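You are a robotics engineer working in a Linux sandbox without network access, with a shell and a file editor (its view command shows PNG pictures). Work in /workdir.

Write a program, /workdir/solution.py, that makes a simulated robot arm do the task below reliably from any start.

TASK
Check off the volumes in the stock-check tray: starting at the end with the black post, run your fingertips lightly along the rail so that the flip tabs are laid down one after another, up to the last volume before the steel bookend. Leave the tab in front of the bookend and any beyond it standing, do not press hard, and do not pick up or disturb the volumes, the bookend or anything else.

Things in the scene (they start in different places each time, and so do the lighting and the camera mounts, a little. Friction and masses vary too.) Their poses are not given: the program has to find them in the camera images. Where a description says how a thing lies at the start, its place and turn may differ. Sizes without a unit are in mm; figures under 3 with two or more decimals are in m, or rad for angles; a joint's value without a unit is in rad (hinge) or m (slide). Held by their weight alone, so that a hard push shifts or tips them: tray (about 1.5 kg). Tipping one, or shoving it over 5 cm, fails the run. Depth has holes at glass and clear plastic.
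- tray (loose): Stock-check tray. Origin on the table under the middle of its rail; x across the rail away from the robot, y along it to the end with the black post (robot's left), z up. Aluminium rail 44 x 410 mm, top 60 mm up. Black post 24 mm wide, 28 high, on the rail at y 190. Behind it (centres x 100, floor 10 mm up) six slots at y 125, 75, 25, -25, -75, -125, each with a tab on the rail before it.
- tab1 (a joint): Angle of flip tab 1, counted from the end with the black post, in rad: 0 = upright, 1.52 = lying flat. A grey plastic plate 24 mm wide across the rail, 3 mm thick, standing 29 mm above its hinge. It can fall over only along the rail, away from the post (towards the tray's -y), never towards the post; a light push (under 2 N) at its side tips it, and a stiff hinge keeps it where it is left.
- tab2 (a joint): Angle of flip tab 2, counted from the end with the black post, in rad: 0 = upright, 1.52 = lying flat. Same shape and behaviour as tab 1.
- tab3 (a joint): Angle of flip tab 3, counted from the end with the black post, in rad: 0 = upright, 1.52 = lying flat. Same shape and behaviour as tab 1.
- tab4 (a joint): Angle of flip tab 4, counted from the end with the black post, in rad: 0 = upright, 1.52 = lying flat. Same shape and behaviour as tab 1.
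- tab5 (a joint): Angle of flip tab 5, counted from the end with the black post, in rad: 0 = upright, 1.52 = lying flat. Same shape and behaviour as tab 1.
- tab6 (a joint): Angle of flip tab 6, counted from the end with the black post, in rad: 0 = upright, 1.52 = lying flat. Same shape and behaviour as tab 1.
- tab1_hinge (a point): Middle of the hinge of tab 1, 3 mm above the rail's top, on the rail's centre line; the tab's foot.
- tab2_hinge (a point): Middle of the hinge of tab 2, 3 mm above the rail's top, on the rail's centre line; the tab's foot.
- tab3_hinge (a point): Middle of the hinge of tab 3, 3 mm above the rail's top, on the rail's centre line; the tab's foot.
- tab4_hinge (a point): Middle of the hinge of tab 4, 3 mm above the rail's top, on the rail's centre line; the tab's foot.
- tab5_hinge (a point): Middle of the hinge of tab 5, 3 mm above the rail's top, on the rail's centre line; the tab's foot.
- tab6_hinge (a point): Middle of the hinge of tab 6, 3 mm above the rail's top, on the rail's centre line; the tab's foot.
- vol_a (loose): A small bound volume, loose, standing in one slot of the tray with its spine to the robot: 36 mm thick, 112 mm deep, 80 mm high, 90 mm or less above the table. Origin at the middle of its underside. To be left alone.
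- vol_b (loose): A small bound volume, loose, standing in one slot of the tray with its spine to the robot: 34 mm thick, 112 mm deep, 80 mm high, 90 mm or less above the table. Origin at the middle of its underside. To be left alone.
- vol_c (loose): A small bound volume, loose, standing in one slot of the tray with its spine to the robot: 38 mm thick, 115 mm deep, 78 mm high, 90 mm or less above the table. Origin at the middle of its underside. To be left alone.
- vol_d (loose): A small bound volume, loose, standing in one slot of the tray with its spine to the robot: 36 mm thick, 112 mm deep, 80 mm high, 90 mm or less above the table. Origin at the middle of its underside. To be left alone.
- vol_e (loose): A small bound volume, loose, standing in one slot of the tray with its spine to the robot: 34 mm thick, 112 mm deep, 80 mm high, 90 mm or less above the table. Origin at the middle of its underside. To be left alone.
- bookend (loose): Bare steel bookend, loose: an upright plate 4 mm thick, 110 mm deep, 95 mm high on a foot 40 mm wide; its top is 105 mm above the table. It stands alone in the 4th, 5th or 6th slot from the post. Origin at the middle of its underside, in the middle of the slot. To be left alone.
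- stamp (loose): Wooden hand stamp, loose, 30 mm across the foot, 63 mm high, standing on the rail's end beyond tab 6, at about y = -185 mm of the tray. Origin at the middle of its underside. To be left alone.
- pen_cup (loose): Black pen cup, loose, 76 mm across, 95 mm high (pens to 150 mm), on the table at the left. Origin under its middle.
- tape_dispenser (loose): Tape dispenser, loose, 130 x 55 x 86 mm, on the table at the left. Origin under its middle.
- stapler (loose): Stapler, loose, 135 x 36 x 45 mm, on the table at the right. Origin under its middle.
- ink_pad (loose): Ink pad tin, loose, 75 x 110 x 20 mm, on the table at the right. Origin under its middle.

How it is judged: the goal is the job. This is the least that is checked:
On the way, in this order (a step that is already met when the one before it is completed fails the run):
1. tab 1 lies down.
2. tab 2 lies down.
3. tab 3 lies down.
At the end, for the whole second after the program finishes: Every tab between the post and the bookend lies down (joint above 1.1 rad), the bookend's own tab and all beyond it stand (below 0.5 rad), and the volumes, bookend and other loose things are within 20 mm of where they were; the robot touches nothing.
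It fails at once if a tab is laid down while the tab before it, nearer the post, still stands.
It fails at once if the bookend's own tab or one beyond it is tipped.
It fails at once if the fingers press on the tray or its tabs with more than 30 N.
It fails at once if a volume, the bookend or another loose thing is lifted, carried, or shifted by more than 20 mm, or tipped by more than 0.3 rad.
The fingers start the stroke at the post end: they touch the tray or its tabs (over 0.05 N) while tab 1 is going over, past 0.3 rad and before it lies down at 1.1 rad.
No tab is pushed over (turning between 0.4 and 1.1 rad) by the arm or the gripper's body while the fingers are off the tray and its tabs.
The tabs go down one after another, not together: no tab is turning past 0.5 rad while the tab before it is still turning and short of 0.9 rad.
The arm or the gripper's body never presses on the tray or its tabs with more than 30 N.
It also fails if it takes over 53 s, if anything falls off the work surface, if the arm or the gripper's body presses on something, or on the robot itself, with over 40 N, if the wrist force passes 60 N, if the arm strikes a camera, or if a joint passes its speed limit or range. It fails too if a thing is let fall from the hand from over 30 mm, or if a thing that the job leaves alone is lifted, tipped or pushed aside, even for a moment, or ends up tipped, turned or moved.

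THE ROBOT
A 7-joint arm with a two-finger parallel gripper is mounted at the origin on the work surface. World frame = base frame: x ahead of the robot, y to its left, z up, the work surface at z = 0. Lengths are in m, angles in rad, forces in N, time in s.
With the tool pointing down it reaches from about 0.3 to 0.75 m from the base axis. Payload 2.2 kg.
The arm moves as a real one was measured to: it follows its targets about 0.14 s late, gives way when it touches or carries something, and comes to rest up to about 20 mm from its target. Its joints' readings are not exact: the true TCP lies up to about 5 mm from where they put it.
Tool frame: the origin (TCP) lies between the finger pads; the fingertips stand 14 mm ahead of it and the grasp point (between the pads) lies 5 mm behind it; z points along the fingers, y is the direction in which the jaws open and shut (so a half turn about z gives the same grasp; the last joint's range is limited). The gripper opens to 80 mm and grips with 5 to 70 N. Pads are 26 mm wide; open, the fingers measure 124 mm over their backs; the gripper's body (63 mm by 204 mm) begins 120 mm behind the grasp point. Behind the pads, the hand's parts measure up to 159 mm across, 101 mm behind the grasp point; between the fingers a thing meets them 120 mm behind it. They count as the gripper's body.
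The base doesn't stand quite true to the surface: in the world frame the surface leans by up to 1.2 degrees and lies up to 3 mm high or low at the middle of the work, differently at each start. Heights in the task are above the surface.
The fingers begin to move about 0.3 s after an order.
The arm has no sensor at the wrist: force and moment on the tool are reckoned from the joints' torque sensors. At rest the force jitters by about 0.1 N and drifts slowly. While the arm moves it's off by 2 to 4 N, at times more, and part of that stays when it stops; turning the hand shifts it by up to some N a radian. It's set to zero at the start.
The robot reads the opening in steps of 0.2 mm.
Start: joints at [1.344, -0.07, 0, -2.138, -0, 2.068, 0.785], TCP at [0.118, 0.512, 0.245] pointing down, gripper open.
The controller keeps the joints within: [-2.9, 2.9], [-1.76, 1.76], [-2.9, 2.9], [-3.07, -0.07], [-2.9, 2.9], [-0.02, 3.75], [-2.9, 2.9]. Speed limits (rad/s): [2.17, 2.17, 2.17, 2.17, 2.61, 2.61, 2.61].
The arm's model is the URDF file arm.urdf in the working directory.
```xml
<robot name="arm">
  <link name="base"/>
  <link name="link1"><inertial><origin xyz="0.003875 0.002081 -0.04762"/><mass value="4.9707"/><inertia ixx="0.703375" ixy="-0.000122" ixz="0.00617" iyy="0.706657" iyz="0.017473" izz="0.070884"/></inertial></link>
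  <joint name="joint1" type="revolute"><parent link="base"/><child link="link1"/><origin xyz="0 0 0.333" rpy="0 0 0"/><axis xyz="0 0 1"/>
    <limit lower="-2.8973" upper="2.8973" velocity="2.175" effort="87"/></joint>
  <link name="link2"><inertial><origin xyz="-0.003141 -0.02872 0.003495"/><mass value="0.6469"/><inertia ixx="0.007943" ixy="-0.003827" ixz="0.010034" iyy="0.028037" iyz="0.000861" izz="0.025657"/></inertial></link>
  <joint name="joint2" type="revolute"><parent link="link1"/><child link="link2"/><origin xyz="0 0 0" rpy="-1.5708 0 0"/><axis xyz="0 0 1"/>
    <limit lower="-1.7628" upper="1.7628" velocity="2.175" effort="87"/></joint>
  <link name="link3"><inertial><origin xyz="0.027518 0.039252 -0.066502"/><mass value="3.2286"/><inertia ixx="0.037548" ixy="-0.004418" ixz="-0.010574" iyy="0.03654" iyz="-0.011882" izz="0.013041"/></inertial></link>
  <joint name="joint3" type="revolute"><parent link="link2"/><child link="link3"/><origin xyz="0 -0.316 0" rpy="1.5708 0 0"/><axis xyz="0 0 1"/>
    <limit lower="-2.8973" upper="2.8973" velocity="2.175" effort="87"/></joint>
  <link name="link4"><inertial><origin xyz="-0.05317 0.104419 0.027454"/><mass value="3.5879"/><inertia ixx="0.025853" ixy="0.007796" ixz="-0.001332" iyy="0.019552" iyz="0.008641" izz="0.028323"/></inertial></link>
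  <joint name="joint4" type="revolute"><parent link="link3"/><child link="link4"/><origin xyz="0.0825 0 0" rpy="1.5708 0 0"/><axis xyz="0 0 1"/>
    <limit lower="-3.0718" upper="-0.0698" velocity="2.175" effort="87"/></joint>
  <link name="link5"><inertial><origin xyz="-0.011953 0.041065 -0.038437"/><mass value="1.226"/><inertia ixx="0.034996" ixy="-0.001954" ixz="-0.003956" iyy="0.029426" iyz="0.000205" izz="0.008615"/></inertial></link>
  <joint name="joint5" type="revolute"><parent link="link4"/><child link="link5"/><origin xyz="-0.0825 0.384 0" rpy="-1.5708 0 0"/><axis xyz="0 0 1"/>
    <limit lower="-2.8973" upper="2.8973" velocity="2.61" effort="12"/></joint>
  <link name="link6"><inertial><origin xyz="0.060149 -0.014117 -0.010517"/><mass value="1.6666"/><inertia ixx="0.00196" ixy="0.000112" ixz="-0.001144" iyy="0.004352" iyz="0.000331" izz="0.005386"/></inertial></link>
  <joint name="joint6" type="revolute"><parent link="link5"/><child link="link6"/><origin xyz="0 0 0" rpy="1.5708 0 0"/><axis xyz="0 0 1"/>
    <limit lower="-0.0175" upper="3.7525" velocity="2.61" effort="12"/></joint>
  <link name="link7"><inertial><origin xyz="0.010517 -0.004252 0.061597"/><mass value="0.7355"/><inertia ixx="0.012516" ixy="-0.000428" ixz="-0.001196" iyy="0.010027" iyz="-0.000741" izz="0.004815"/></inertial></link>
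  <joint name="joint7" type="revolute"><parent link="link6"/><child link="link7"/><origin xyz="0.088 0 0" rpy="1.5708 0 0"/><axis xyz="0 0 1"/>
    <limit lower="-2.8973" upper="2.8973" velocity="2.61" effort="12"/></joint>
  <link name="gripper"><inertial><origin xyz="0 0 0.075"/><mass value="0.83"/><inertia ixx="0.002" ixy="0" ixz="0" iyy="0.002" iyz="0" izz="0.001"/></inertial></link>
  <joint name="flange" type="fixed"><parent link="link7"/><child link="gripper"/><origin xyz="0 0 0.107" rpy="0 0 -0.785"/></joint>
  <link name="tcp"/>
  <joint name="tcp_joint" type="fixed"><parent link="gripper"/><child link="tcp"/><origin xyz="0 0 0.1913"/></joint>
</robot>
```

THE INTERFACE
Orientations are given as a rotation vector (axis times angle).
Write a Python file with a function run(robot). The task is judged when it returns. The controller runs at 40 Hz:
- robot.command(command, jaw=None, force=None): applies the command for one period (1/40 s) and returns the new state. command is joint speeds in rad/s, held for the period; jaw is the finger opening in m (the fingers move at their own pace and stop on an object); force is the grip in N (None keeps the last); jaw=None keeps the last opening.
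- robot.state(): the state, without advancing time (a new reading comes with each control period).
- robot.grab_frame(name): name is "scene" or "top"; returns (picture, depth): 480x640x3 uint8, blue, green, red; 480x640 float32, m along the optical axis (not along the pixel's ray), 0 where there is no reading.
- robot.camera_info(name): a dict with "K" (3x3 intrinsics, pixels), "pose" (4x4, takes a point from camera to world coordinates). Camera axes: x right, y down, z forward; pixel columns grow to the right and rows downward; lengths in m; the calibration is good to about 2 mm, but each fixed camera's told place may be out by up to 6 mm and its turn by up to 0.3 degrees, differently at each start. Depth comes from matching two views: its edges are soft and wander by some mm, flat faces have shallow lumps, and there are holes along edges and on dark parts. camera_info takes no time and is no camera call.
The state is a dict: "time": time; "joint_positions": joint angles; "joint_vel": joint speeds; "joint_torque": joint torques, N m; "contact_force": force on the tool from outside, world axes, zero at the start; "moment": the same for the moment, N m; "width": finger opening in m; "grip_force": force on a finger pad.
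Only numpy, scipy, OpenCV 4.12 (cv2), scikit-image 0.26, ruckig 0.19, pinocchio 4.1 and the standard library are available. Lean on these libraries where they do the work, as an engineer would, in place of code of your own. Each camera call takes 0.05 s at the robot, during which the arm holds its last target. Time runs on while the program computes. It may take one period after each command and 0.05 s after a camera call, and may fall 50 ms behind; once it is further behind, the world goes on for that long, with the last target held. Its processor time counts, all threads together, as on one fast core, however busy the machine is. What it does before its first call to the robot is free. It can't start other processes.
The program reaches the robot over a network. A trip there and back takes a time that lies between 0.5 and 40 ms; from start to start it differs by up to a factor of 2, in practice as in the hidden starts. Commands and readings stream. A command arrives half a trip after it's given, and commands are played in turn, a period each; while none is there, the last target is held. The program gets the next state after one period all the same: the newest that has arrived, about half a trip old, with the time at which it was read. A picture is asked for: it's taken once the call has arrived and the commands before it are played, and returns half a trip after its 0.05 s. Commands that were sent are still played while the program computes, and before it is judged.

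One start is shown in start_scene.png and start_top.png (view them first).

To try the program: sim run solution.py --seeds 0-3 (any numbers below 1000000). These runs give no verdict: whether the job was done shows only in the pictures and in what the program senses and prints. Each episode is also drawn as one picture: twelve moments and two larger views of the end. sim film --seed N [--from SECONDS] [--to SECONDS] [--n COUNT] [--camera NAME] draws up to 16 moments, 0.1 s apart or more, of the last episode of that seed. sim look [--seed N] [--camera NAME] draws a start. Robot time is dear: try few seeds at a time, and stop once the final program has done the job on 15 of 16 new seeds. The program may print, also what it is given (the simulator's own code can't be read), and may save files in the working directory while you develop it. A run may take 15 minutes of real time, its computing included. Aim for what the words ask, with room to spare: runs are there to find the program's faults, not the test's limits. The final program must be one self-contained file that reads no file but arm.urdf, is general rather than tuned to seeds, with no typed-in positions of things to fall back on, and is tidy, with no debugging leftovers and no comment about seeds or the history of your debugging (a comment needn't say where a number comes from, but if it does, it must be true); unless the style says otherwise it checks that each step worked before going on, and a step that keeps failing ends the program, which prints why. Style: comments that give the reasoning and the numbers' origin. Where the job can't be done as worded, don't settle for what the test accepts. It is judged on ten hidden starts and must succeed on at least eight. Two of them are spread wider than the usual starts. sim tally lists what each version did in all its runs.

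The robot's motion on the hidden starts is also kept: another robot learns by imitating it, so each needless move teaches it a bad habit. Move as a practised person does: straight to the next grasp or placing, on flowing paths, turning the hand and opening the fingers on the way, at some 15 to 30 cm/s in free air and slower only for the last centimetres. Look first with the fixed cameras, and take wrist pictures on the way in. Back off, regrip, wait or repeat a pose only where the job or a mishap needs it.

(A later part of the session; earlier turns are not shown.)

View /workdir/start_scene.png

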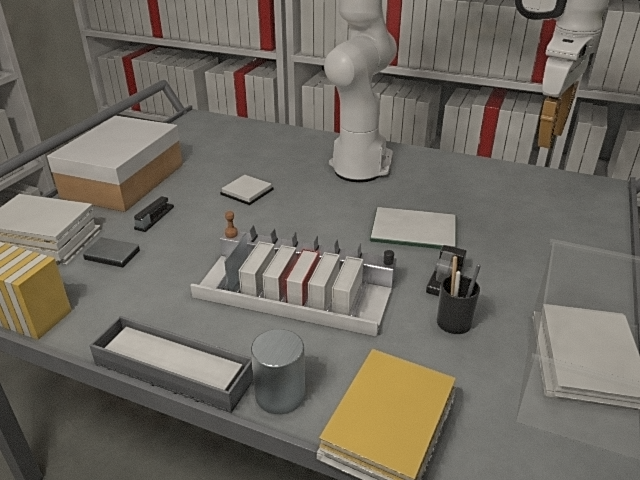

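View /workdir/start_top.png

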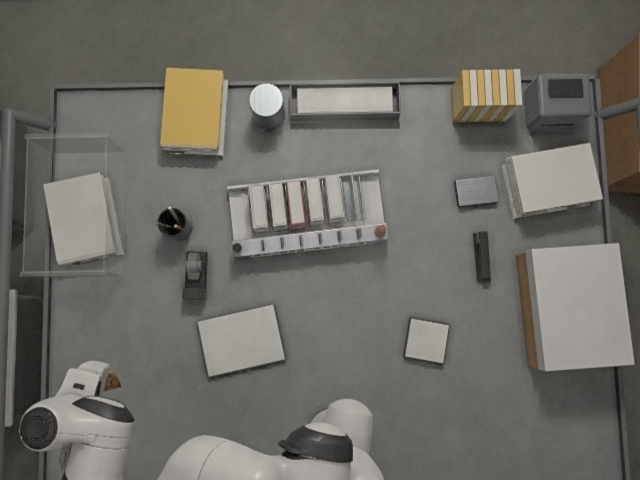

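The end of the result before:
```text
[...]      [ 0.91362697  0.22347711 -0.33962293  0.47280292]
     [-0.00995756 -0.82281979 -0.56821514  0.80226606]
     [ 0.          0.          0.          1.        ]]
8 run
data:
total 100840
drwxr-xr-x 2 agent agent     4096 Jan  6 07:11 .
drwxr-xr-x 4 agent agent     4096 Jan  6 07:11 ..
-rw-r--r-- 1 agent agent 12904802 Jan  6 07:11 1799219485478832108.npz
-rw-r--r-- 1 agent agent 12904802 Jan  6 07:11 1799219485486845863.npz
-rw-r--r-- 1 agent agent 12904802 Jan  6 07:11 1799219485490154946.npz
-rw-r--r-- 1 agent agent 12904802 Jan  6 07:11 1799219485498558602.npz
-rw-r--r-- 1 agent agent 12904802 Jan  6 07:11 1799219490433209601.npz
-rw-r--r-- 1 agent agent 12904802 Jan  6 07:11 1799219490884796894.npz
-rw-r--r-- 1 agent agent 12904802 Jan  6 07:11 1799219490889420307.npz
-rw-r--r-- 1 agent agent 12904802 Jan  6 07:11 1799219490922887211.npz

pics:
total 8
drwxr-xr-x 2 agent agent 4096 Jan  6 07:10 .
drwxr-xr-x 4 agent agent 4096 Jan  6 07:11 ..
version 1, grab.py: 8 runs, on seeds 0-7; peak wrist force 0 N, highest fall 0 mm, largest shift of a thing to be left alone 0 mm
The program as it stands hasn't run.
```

```bash
cd /workdir; cat > view.py <<'E'
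import numpy as np, cv2, glob
fs=sorted(glob.glob('data/*.npz'))
def cloud(dep,K,T):
    v,u=np.mgrid[:480,:640]
    p=np.stack([(u-K[0,2])/K[0,0]*dep,(v-K[1,2])/K[1,1]*dep,dep],-1)
    return p@T[:3,:3].T+T[:3,3]
if __name__=="__main__":
  for cam,(r0,r1,c0,c1) in (("top",(140,290,190,430)),("scene",(190,360,170,430))):
    for part in (0,1):
        rows=[]
        for f in fs[part*4:part*4+4]:
            d=np.load(f); img=d[cam+'_img'][0]; dep=d[cam+'_dep'][0]
            P=cloud(dep,d[cam+'_K'],d[cam+'_pose'])
            h=cv2.applyColorMap(np.clip((P[...,2]+.01)/.13*255,0,255).astype(np.uint8),cv2.COLORMAP_TURBO); h[dep==0]=0
            rows.append(cv2.resize(np.hstack([img[r0:r1,c0:c1],h[r0:r1,c0:c1]]),None,fx=3,fy=3,interpolation=cv2.INTER_NEAREST))
        cv2.imwrite(f'pics/{cam}{part}.png',np.vstack(rows))
    d=np.load(fs[0]); a=d[cam+'_dep']; m=(a>0).all(0); print(cam,np.median(np.abs(a[0]-a[1])[m]), np.abs(d[cam+'_img'][0].astype(int)-d[cam+'_img'][1]).mean())
E
python3 view.py
```

View /workdir/pics/top0.png

View /workdir/pics/scene0.png

```text
top 0.0051347017 1.5870269097222223
scene 0.0044361353 2.662476128472222
```

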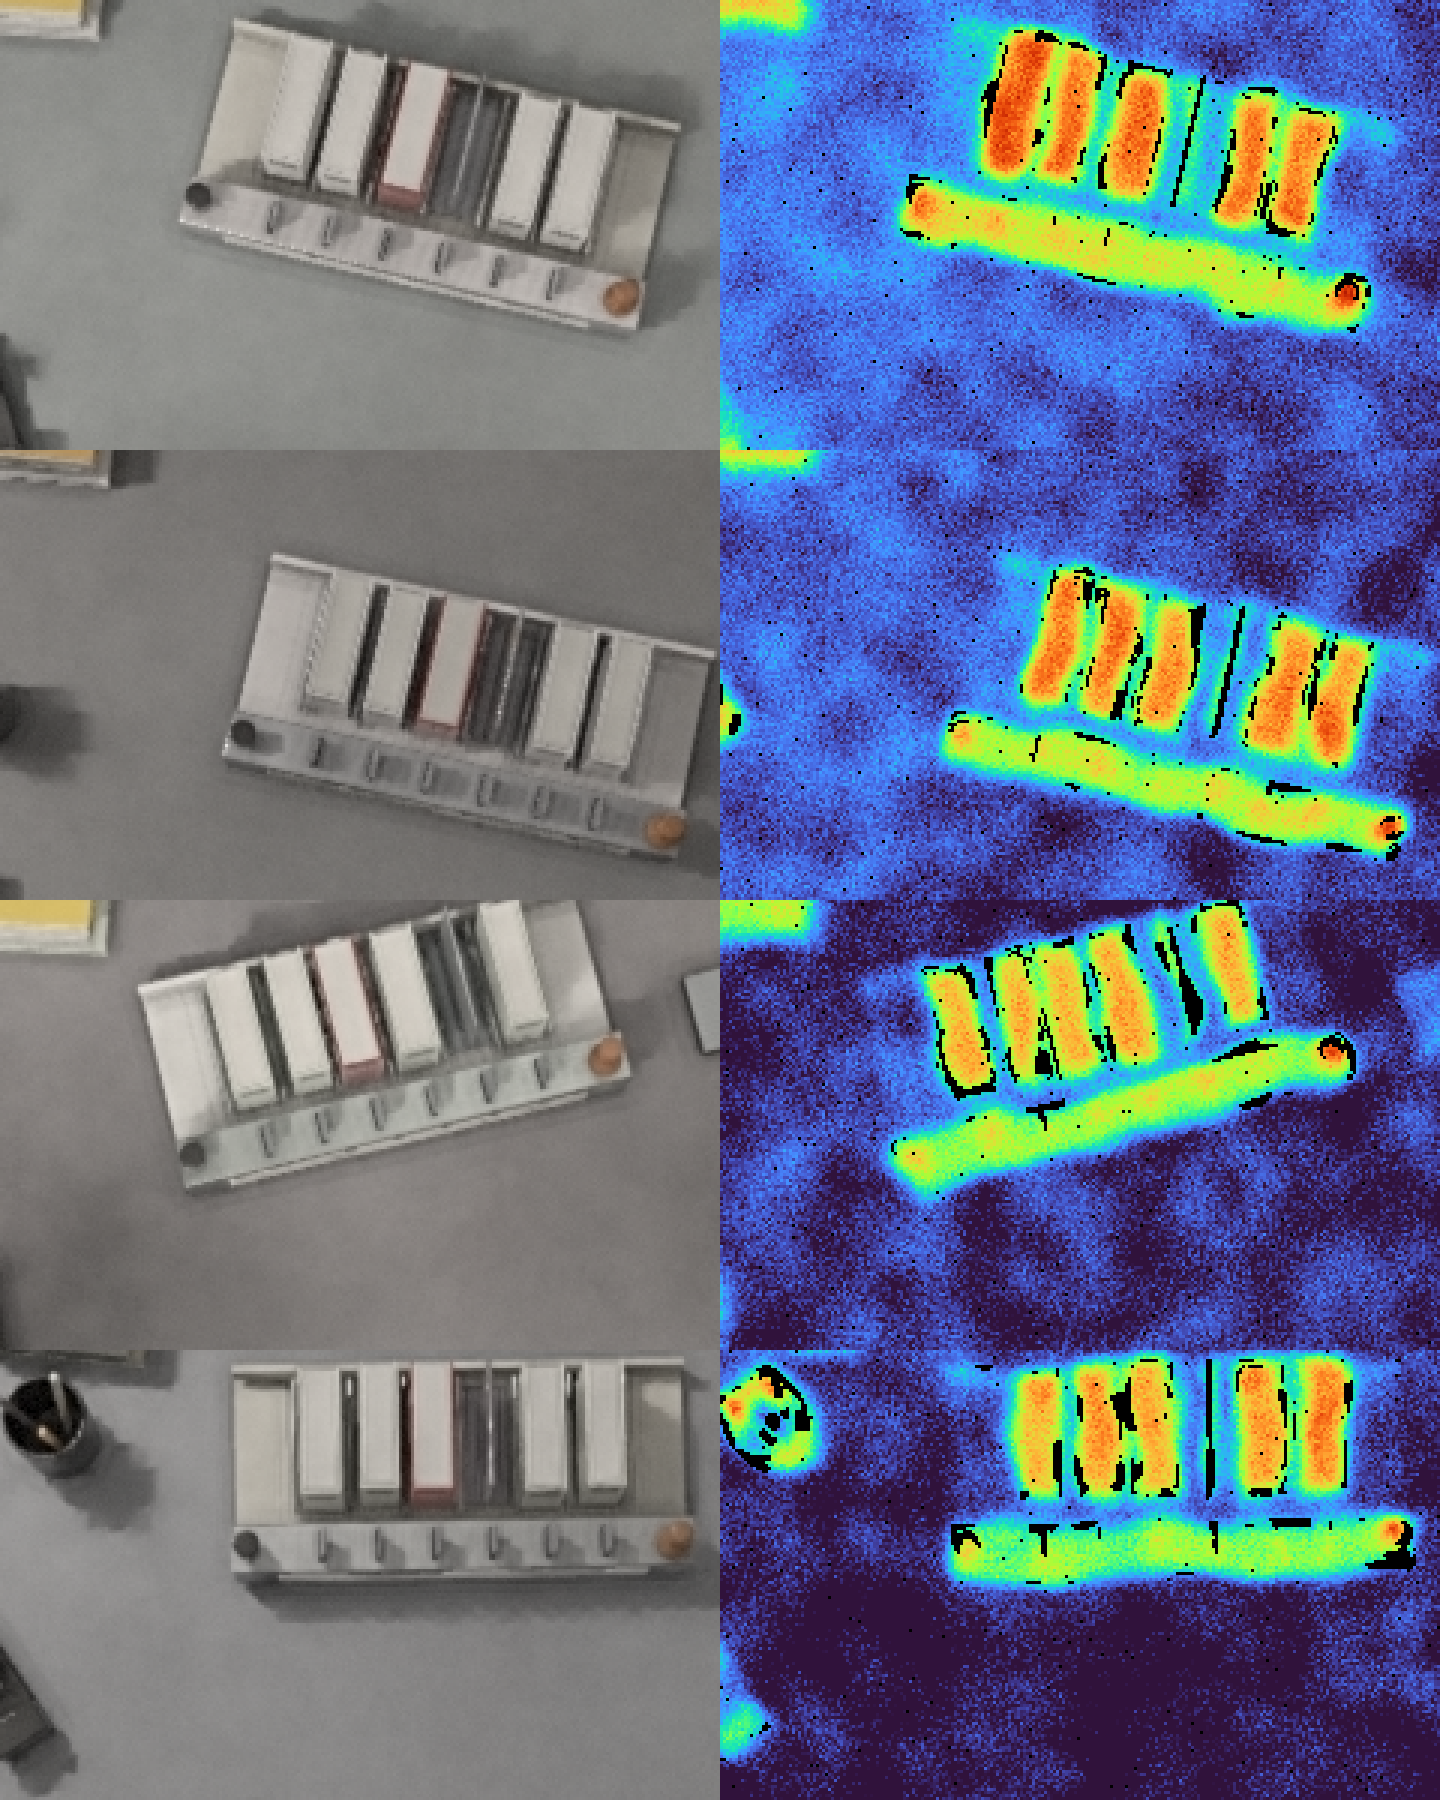

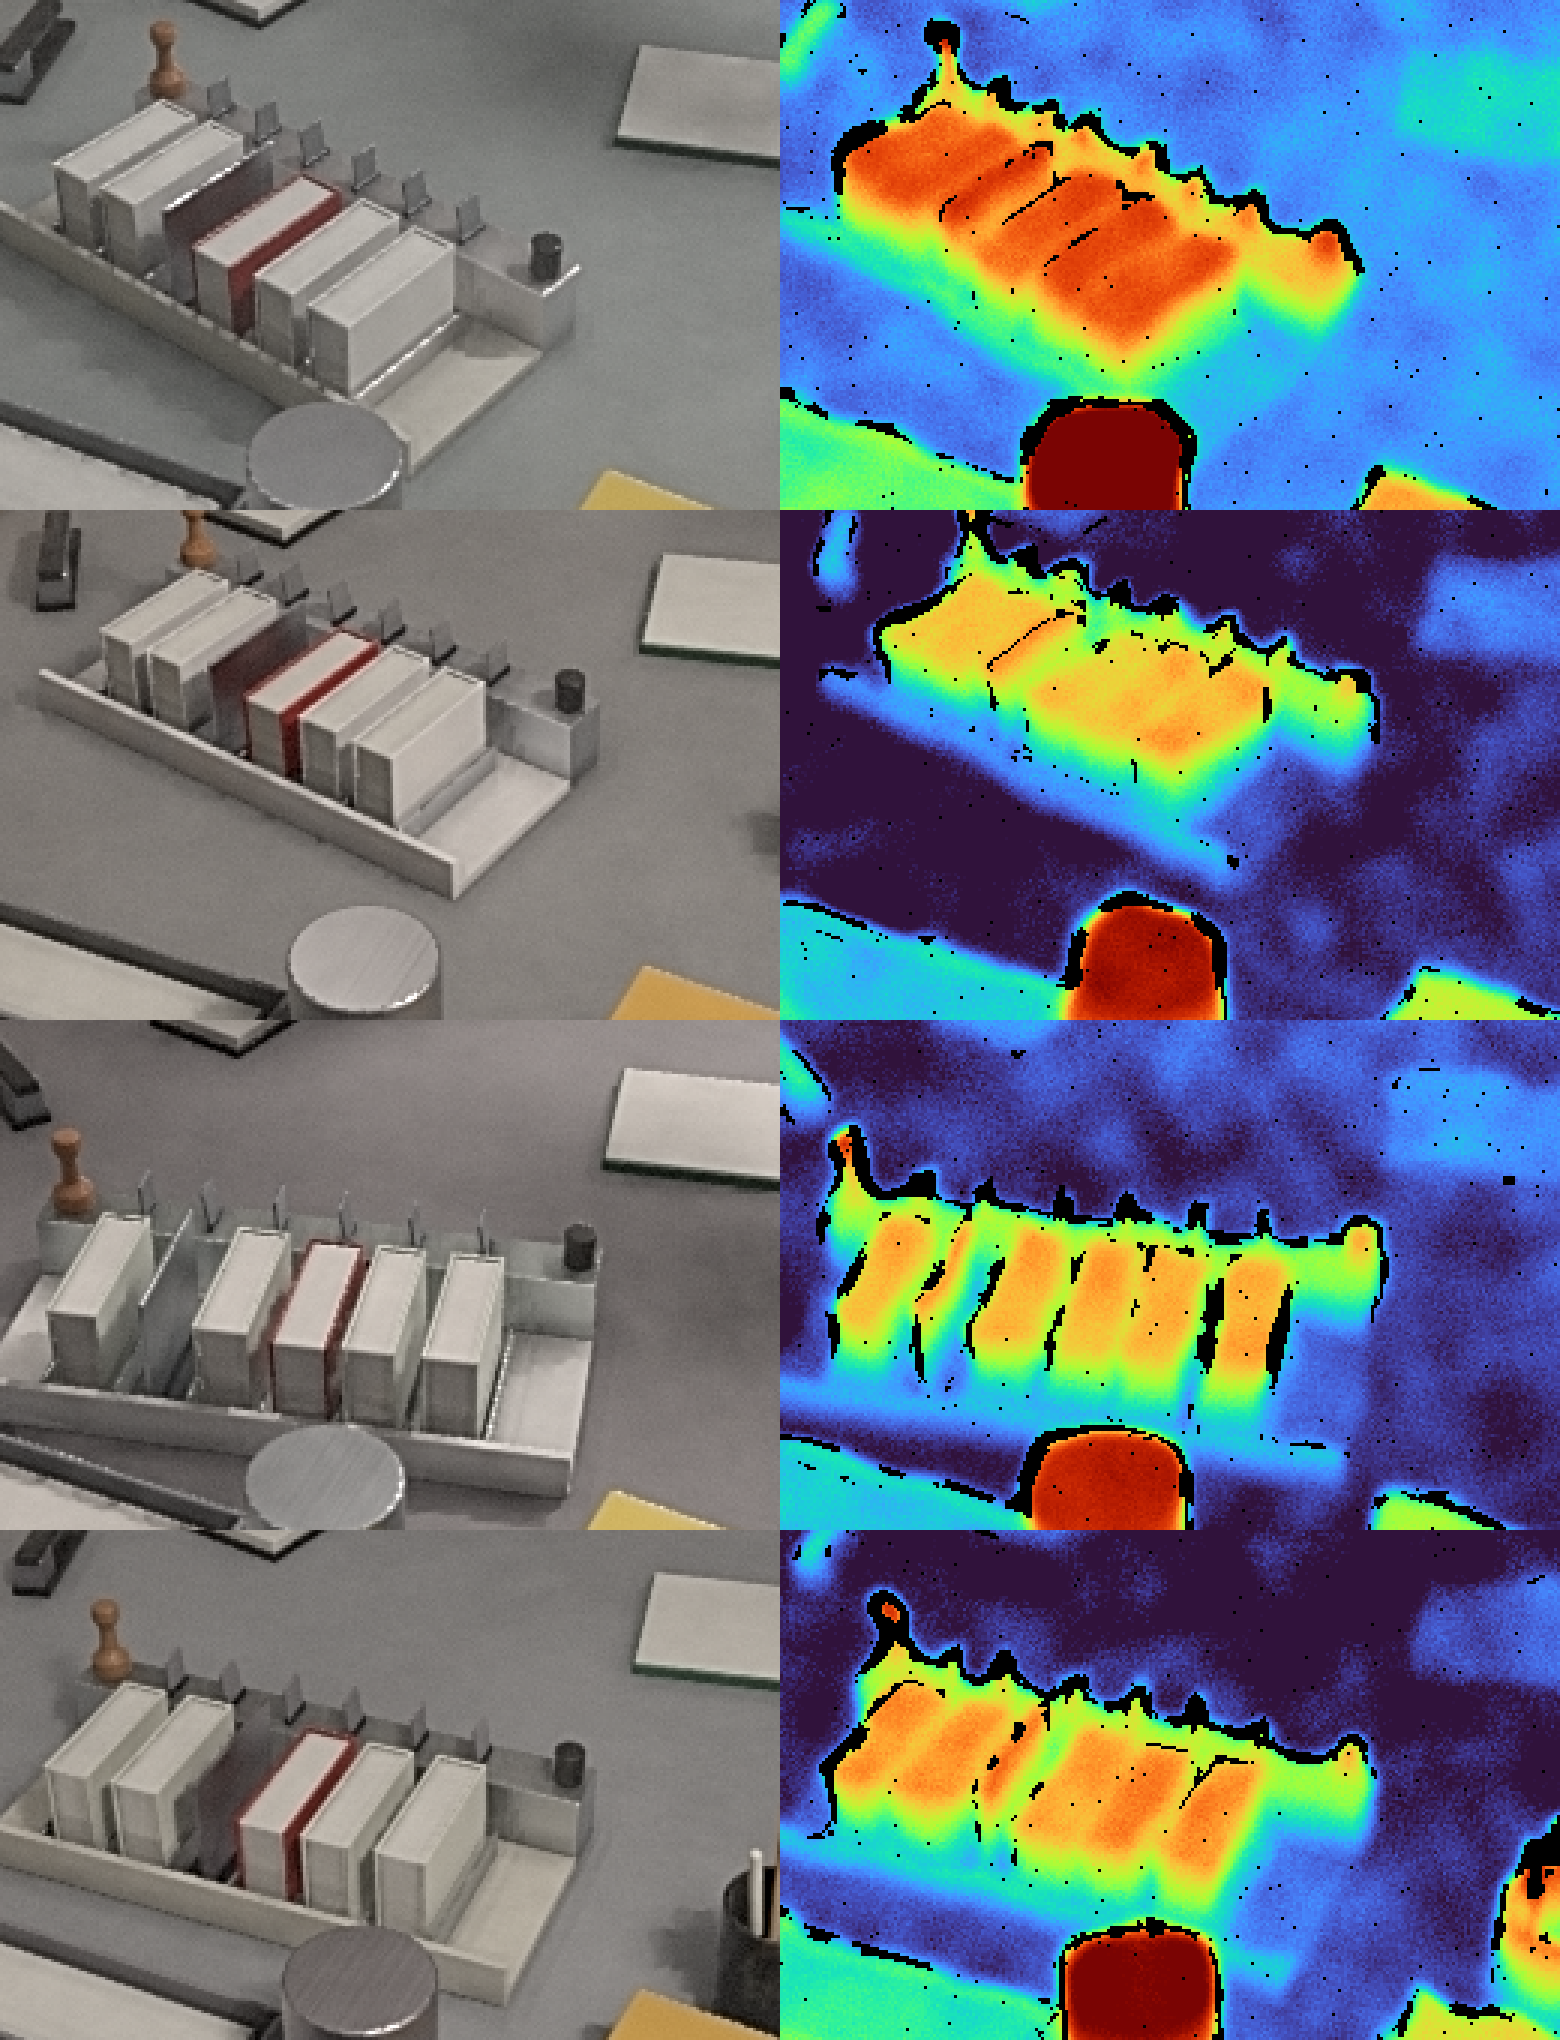

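```bash
cd /workdir; cat > perc.py <<'E'
import cv2
import numpy as np
from scipy.optimize import least_squares
from scipy.special import expit

RAIL_TOP, RAIL_HALF_W, RAIL_HALF_L = 0.060, 0.022, 0.205
POST_Y, POST_R, POST_H = 0.190, 0.012, 0.028
SLOT_X = 0.100
SLOT_Y = 0.125 - 0.050 * np.arange(6)
VOLUME_TOP, VOLUME_HALF_W, VOLUME_HALF_D = 0.090, 0.018, 0.056
FLOOR = 0.010
CELL = 0.005
AREA = np.array([[0.20, 0.90], [-0.50, 0.50]])

class Failure(Exception):
    pass

class View:
    def __init__(self, info, frames):
        self.K, self.pose = np.asarray(info["K"]), np.asarray(info["pose"])
        self.image = np.mean([f[0] for f in frames], axis=0, dtype=np.float32)
        depths = np.array([f[1] for f in frames])
        self.depth = depths.sum(0) / np.maximum((depths > 0).sum(0), 1)

    def points(self, step=1):
        v, u = np.nonzero(self.depth[::step, ::step])
        v, u = v * step, u * step
        rays = np.c_[u, v, np.ones(len(u))] @ np.linalg.inv(self.K).T
        return (rays * self.depth[v, u, None]) @ self.pose[:3, :3].T + self.pose[:3, 3]

    def project(self, p):
        c = (p - self.pose[:3, 3]) @ self.pose[:3, :3] @ self.K.T
        return c[..., :2] / c[..., 2:]

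    def hit(self, pixel, point, normal):
        ray = self.pose[:3, :3] @ np.linalg.solve(self.K, np.r_[pixel, 1.0])
        eye = self.pose[:3, 3]
        return eye + ray * ((point - eye) @ normal) / (ray @ normal)

def in_area(p):
    return p[((p[:, :2] > AREA[:, 0]) & (p[:, :2] < AREA[:, 1])).all(1)]

def fit_table(view):
    p = in_area(view.points(3))
    p = p[np.abs(p[:, 2]) < 0.04]
    A = np.c_[p[:, :2], np.ones(len(p))]
    plane = np.array([0, 0, np.median(p[:, 2])])
    for band in (0.02, 0.012, 0.008, 0.007, 0.007, 0.007):
        on = np.abs(p[:, 2] - A @ plane) < band
        plane = np.linalg.lstsq(A[on], p[on, 2], rcond=None)[0]
    return plane

def tray_heights(xy, pose, filled):
    c, s = np.cos(pose[2]), np.sin(pose[2])
    d = xy - pose[:2]
    x, y = c * d[..., 0] + s * d[..., 1], c * d[..., 1] - s * d[..., 0]
    def within(t, half):
        return expit((half - np.abs(t)) / 0.003)
    row = sum(f * within(y - sy, VOLUME_HALF_W) for f, sy in zip(filled, SLOT_Y))
    return (RAIL_TOP * within(x, RAIL_HALF_W) * within(y, RAIL_HALF_L)
            + within(x - SLOT_X, VOLUME_HALF_D) * (FLOOR * within(y, RAIL_HALF_L) + (VOLUME_TOP - FLOOR) * row))

def templates():
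    g = np.arange(-46, 47) * CELL
    xy = np.stack(np.meshgrid(g, g, indexing="ij"), -1)
    out=[]
    for yaw in np.radians(np.arange(-60, 61, 4)):
        mid=0.06*np.array([np.cos(yaw),np.sin(yaw)])
        out.append((yaw, mid, tray_heights(xy, np.r_[-mid, yaw], [1, 1, 1, .67, .67, .67]).astype(np.float32)))
    return out

def find_tray(view, plane, tpl):
    p = in_area(view.points())
    h = p[:, 2] - p[:, :2] @ plane[:2] - plane[2]
    p, h = p[h < 0.14], h[h < 0.14]
    ij = ((p[:, :2] - AREA[:, 0]) / CELL).astype(int)
    shape = np.round((AREA[:, 1] - AREA[:, 0]) / CELL).astype(int)
    flat = np.ravel_multi_index(ij.T, shape, mode="clip")
    grid = (np.bincount(flat, h, shape.prod()) / np.maximum(np.bincount(flat, None, shape.prod()), 1)).reshape(shape).astype(np.float32)
    grid = np.pad(grid, 46)
    best = (-1,)
    for yaw, mid, t in tpl:
        _, score, _, (j, i) = cv2.minMaxLoc(cv2.matchTemplate(grid, t, cv2.TM_CCORR)-0.5*float((t*t).sum())-0.5*0)
        _, score, _, (j, i) = cv2.minMaxLoc(cv2.matchTemplate(grid, t, cv2.TM_CCOEFF_NORMED))
        if score > best[0]:
            best = (score, np.r_[AREA[:, 0] + (np.array([i, j]) + 0.5) * CELL - mid, yaw])
    score, pose = best
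    c, s = np.cos(pose[2]), np.sin(pose[2])
    loc = (p[:, :2] - pose[:2]) @ np.array([[c, -s], [s, c]])
    near = (np.abs(loc[:, 0] - 0.06) < 0.11) & (np.abs(loc[:, 1]) < 0.235)
    xy, hh = p[near, :2][::2], h[near][::2]
    fit = least_squares(lambda a: tray_heights(xy, a[:3], a[3:]) - hh, np.r_[pose, np.full(6, 0.8)], loss="soft_l1", f_scale=0.01, x_scale=np.r_[.01,.01,.05,np.ones(6)], max_nfev=15)
    return score, fit.x[:3], fit.x[3:], np.sqrt(np.mean(fit.fun**2))

def frame(pose, plane):
    z = np.r_[-plane[:2], 1.0]; z /= np.linalg.norm(z)
    x = np.array([np.cos(pose[2]), np.sin(pose[2]), 0]); x -= z * (x @ z); x /= np.linalg.norm(x)
    T = np.eye(4); T[:3, :3] = np.c_[x, np.cross(z, x), z]
    T[:3, 3] = np.r_[pose[:2], pose[:2] @ plane[:2] + plane[2]] 
    return T
def app(T,p): return np.asarray(p)@T[:3,:3].T+T[:3,3]

def find_post(view, T, reach=12):
    a = np.linspace(0, 2*np.pi, 24, endpoint=False)
    pts = np.array([[POST_R*np.cos(t), POST_Y+POST_R*np.sin(t), RAIL_TOP+h] for t in a for h in (0, POST_H)])
    mid = app(T, [0, POST_Y, RAIL_TOP + POST_H/2])
    c = view.project(mid)
    up = 4; half = 14
    hull = cv2.convexHull(np.round((view.project(app(T, pts)) - c + half) * up).astype(np.int32))
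    body = cv2.fillConvexPoly(np.zeros((2*half*up+1,)*2, np.uint8), hull, 1)
    ring = cv2.dilate(body, cv2.getStructuringElement(cv2.MORPH_ELLIPSE, (4*up+1,)*2)) - body
    kernel = (ring / ring.sum() - body / body.sum()).astype(np.float32)
    n = (half + reach)
    M = np.array([[1/up, 0, c[0]-n], [0, 1/up, c[1]-n]])
    patch = cv2.warpAffine(view.image.max(2), M, (2*n*up+1,)*2, flags=cv2.INTER_LINEAR | cv2.WARP_INVERSE_MAP, borderMode=cv2.BORDER_REPLICATE)
    patch = np.log(np.clip(patch, 10, np.median(patch)))
    _, contrast, _, at = cv2.minMaxLoc(cv2.matchTemplate(patch, kernel, cv2.TM_CCORR))
    pixel = c + np.array(at) / up - reach
    return view.hit(pixel, mid, T[:3, 2]), contrast, pixel
E
cat > tp.py <<'E'
import glob,time
from perc import *
np.set_printoptions(precision=2,suppress=True,linewidth=160)
tpl=templates(); rows=[]
for f in sorted(glob.glob('data/*.npz')):
    d=np.load(f); V={n:View({'K':d[n+'_K'],'pose':d[n+'_pose']},list(zip(d[n+'_img'],d[n+'_dep']))) for n in ('top','scene')}
    t=time.process_time()
    pl={n:fit_table(V[n]) for n in V}
    sc,pose,fill,rms=find_tray(V['top'],pl['top'],tpl)
    print('score %.2f'%sc,pose[:2]*1e3,'%.1f'%np.degrees(pose[2]),fill,'rms %.1f'%(rms*1e3))
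    row=[]
    for n in V:
        T=frame(pose,pl[n]); p,c,px=find_post(V[n],T)
        print('   ',n,np.degrees(pl[n][:2]),'z %.1f'%(T[2,3]*1e3),'post',app(np.linalg.inv(T),p)*1e3,'%.2f'%c)
        T[:3,3]+=p-app(T,[0,POST_Y,RAIL_TOP+POST_H/2])
        c=V[n].project(app(T,[0,0,.06])).astype(int); o=c-[100,50]
        im=cv2.resize(V[n].image[o[1]:o[1]+100,o[0]:o[0]+200].astype(np.uint8),None,fx=4,fy=4,interpolation=cv2.INTER_CUBIC)
        P=[[x,y,z] for y in SLOT_Y for x in(-.012,.012) for z in (.063,.092)]+[[x,y,.06] for x in(-.022,.022) for y in(-.205,.205)]+[[0,.19,.088]]
        for q in V[n].project(app(T,P)): cv2.circle(im,tuple(np.round((q-o+.5)*4-.5).astype(int)),1,(0,0,255),-1)
        row.append(im)
    print('   t',time.process_time()-t)
    rows.append(np.hstack(row))
cv2.imwrite('pics/ov0.png',np.vstack(rows[:4]));cv2.imwrite('pics/ov1.png',np.vstack(rows[4:8]))
E
python3 tp.py
```

View /workdir/pics/ov1.png

```text
score 0.86 [551.24   2.03] -13.6 [1.08 0.88 0.96 0.22 0.95 0.96] rms 13.3
    top [0.07 0.74] z 5.1 post [  1.77 191.11  74.  ] 0.50
    scene [-0.31  0.82] z 11.3 post [ -1.59 193.32  74.  ] 0.56
   t 0.6260631210000001
score 0.90 [486.76 -30.6 ] -12.1 [0.97 0.92 0.93 0.21 1.03 1.01] rms 12.0
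    top [0.29 0.78] z -0.4 post [ -3.27 186.53  74.  ] 0.53
    scene [0.13 1.15] z -11.1 post [-14.62 189.13  74.  ] 0.68
   t 0.7293878520000001
score 0.75 [589.1   25.35] 14.0 [0.97 0.9  0.99 1.01 0.43 1.01] rms 13.2
    top [-1.08  0.32] z -6.5 post [  4.56 191.55  74.  ] 0.33
    scene [-0.78  0.13] z -5.1 post [ 13.53 179.64  74.  ] 0.64
   t 0.7746187679999998
score 0.77 [585.21 -16.82] 3.1 [0.94 0.98 0.95 0.23 1.   1.03] rms 12.7
    top [1.33 0.11] z -8.2 post [  2.72 191.26  74.  ] 0.51
    scene [1.29 0.22] z -4.3 post [  4.18 196.32  74.  ] 0.62
   t 0.7890457259999999
score 0.87 [549.7   41.69] -6.2 [0.99 0.98 0.93 0.9  0.2  0.99] rms 12.5
    top [-0.09  0.99] z 0.8 post [  0.12 188.7   74.  ] 0.48
    scene [-0.34  0.9 ] z 4.4 post [  8.88 188.6   74.  ] 0.72
   t 0.6637162329999997
score 0.91 [534.39 -97.09] -3.9 [0.95 0.94 0.95 0.91 0.95 0.38] rms 12.5
    top [-0.74 -0.05] z 10.5 post [ -2.66 190.42  74.  ] 0.42
    scene [-0.74  0.16] z 3.8 post [  9.15 196.61  74.  ] 0.68
   t 0.7570641409999999
score 0.91 [460.42  33.32] -7.7 [1.07 1.   1.   0.9  1.01 0.28] rms 12.3
    top [0.78 0.92] z -7.8 post [ -1.61 191.7   74.  ] 0.47
    scene [0.21 1.01] z 3.3 post [ -2.   197.27  74.  ] 0.54
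   t 0.7509511680000003
score 0.92 [452.   -23.37] -12.4 [0.97 0.98 0.92 0.9  0.92 0.32] rms 11.8
    top [-0.82 -0.24] z 3.4 post [ -1.78 188.89  74.  ] 0.50
    scene [-0.67 -0.19] z 13.4 post [  4.83 191.81  74.  ] 0.53
   t 0.5629785359999993
```

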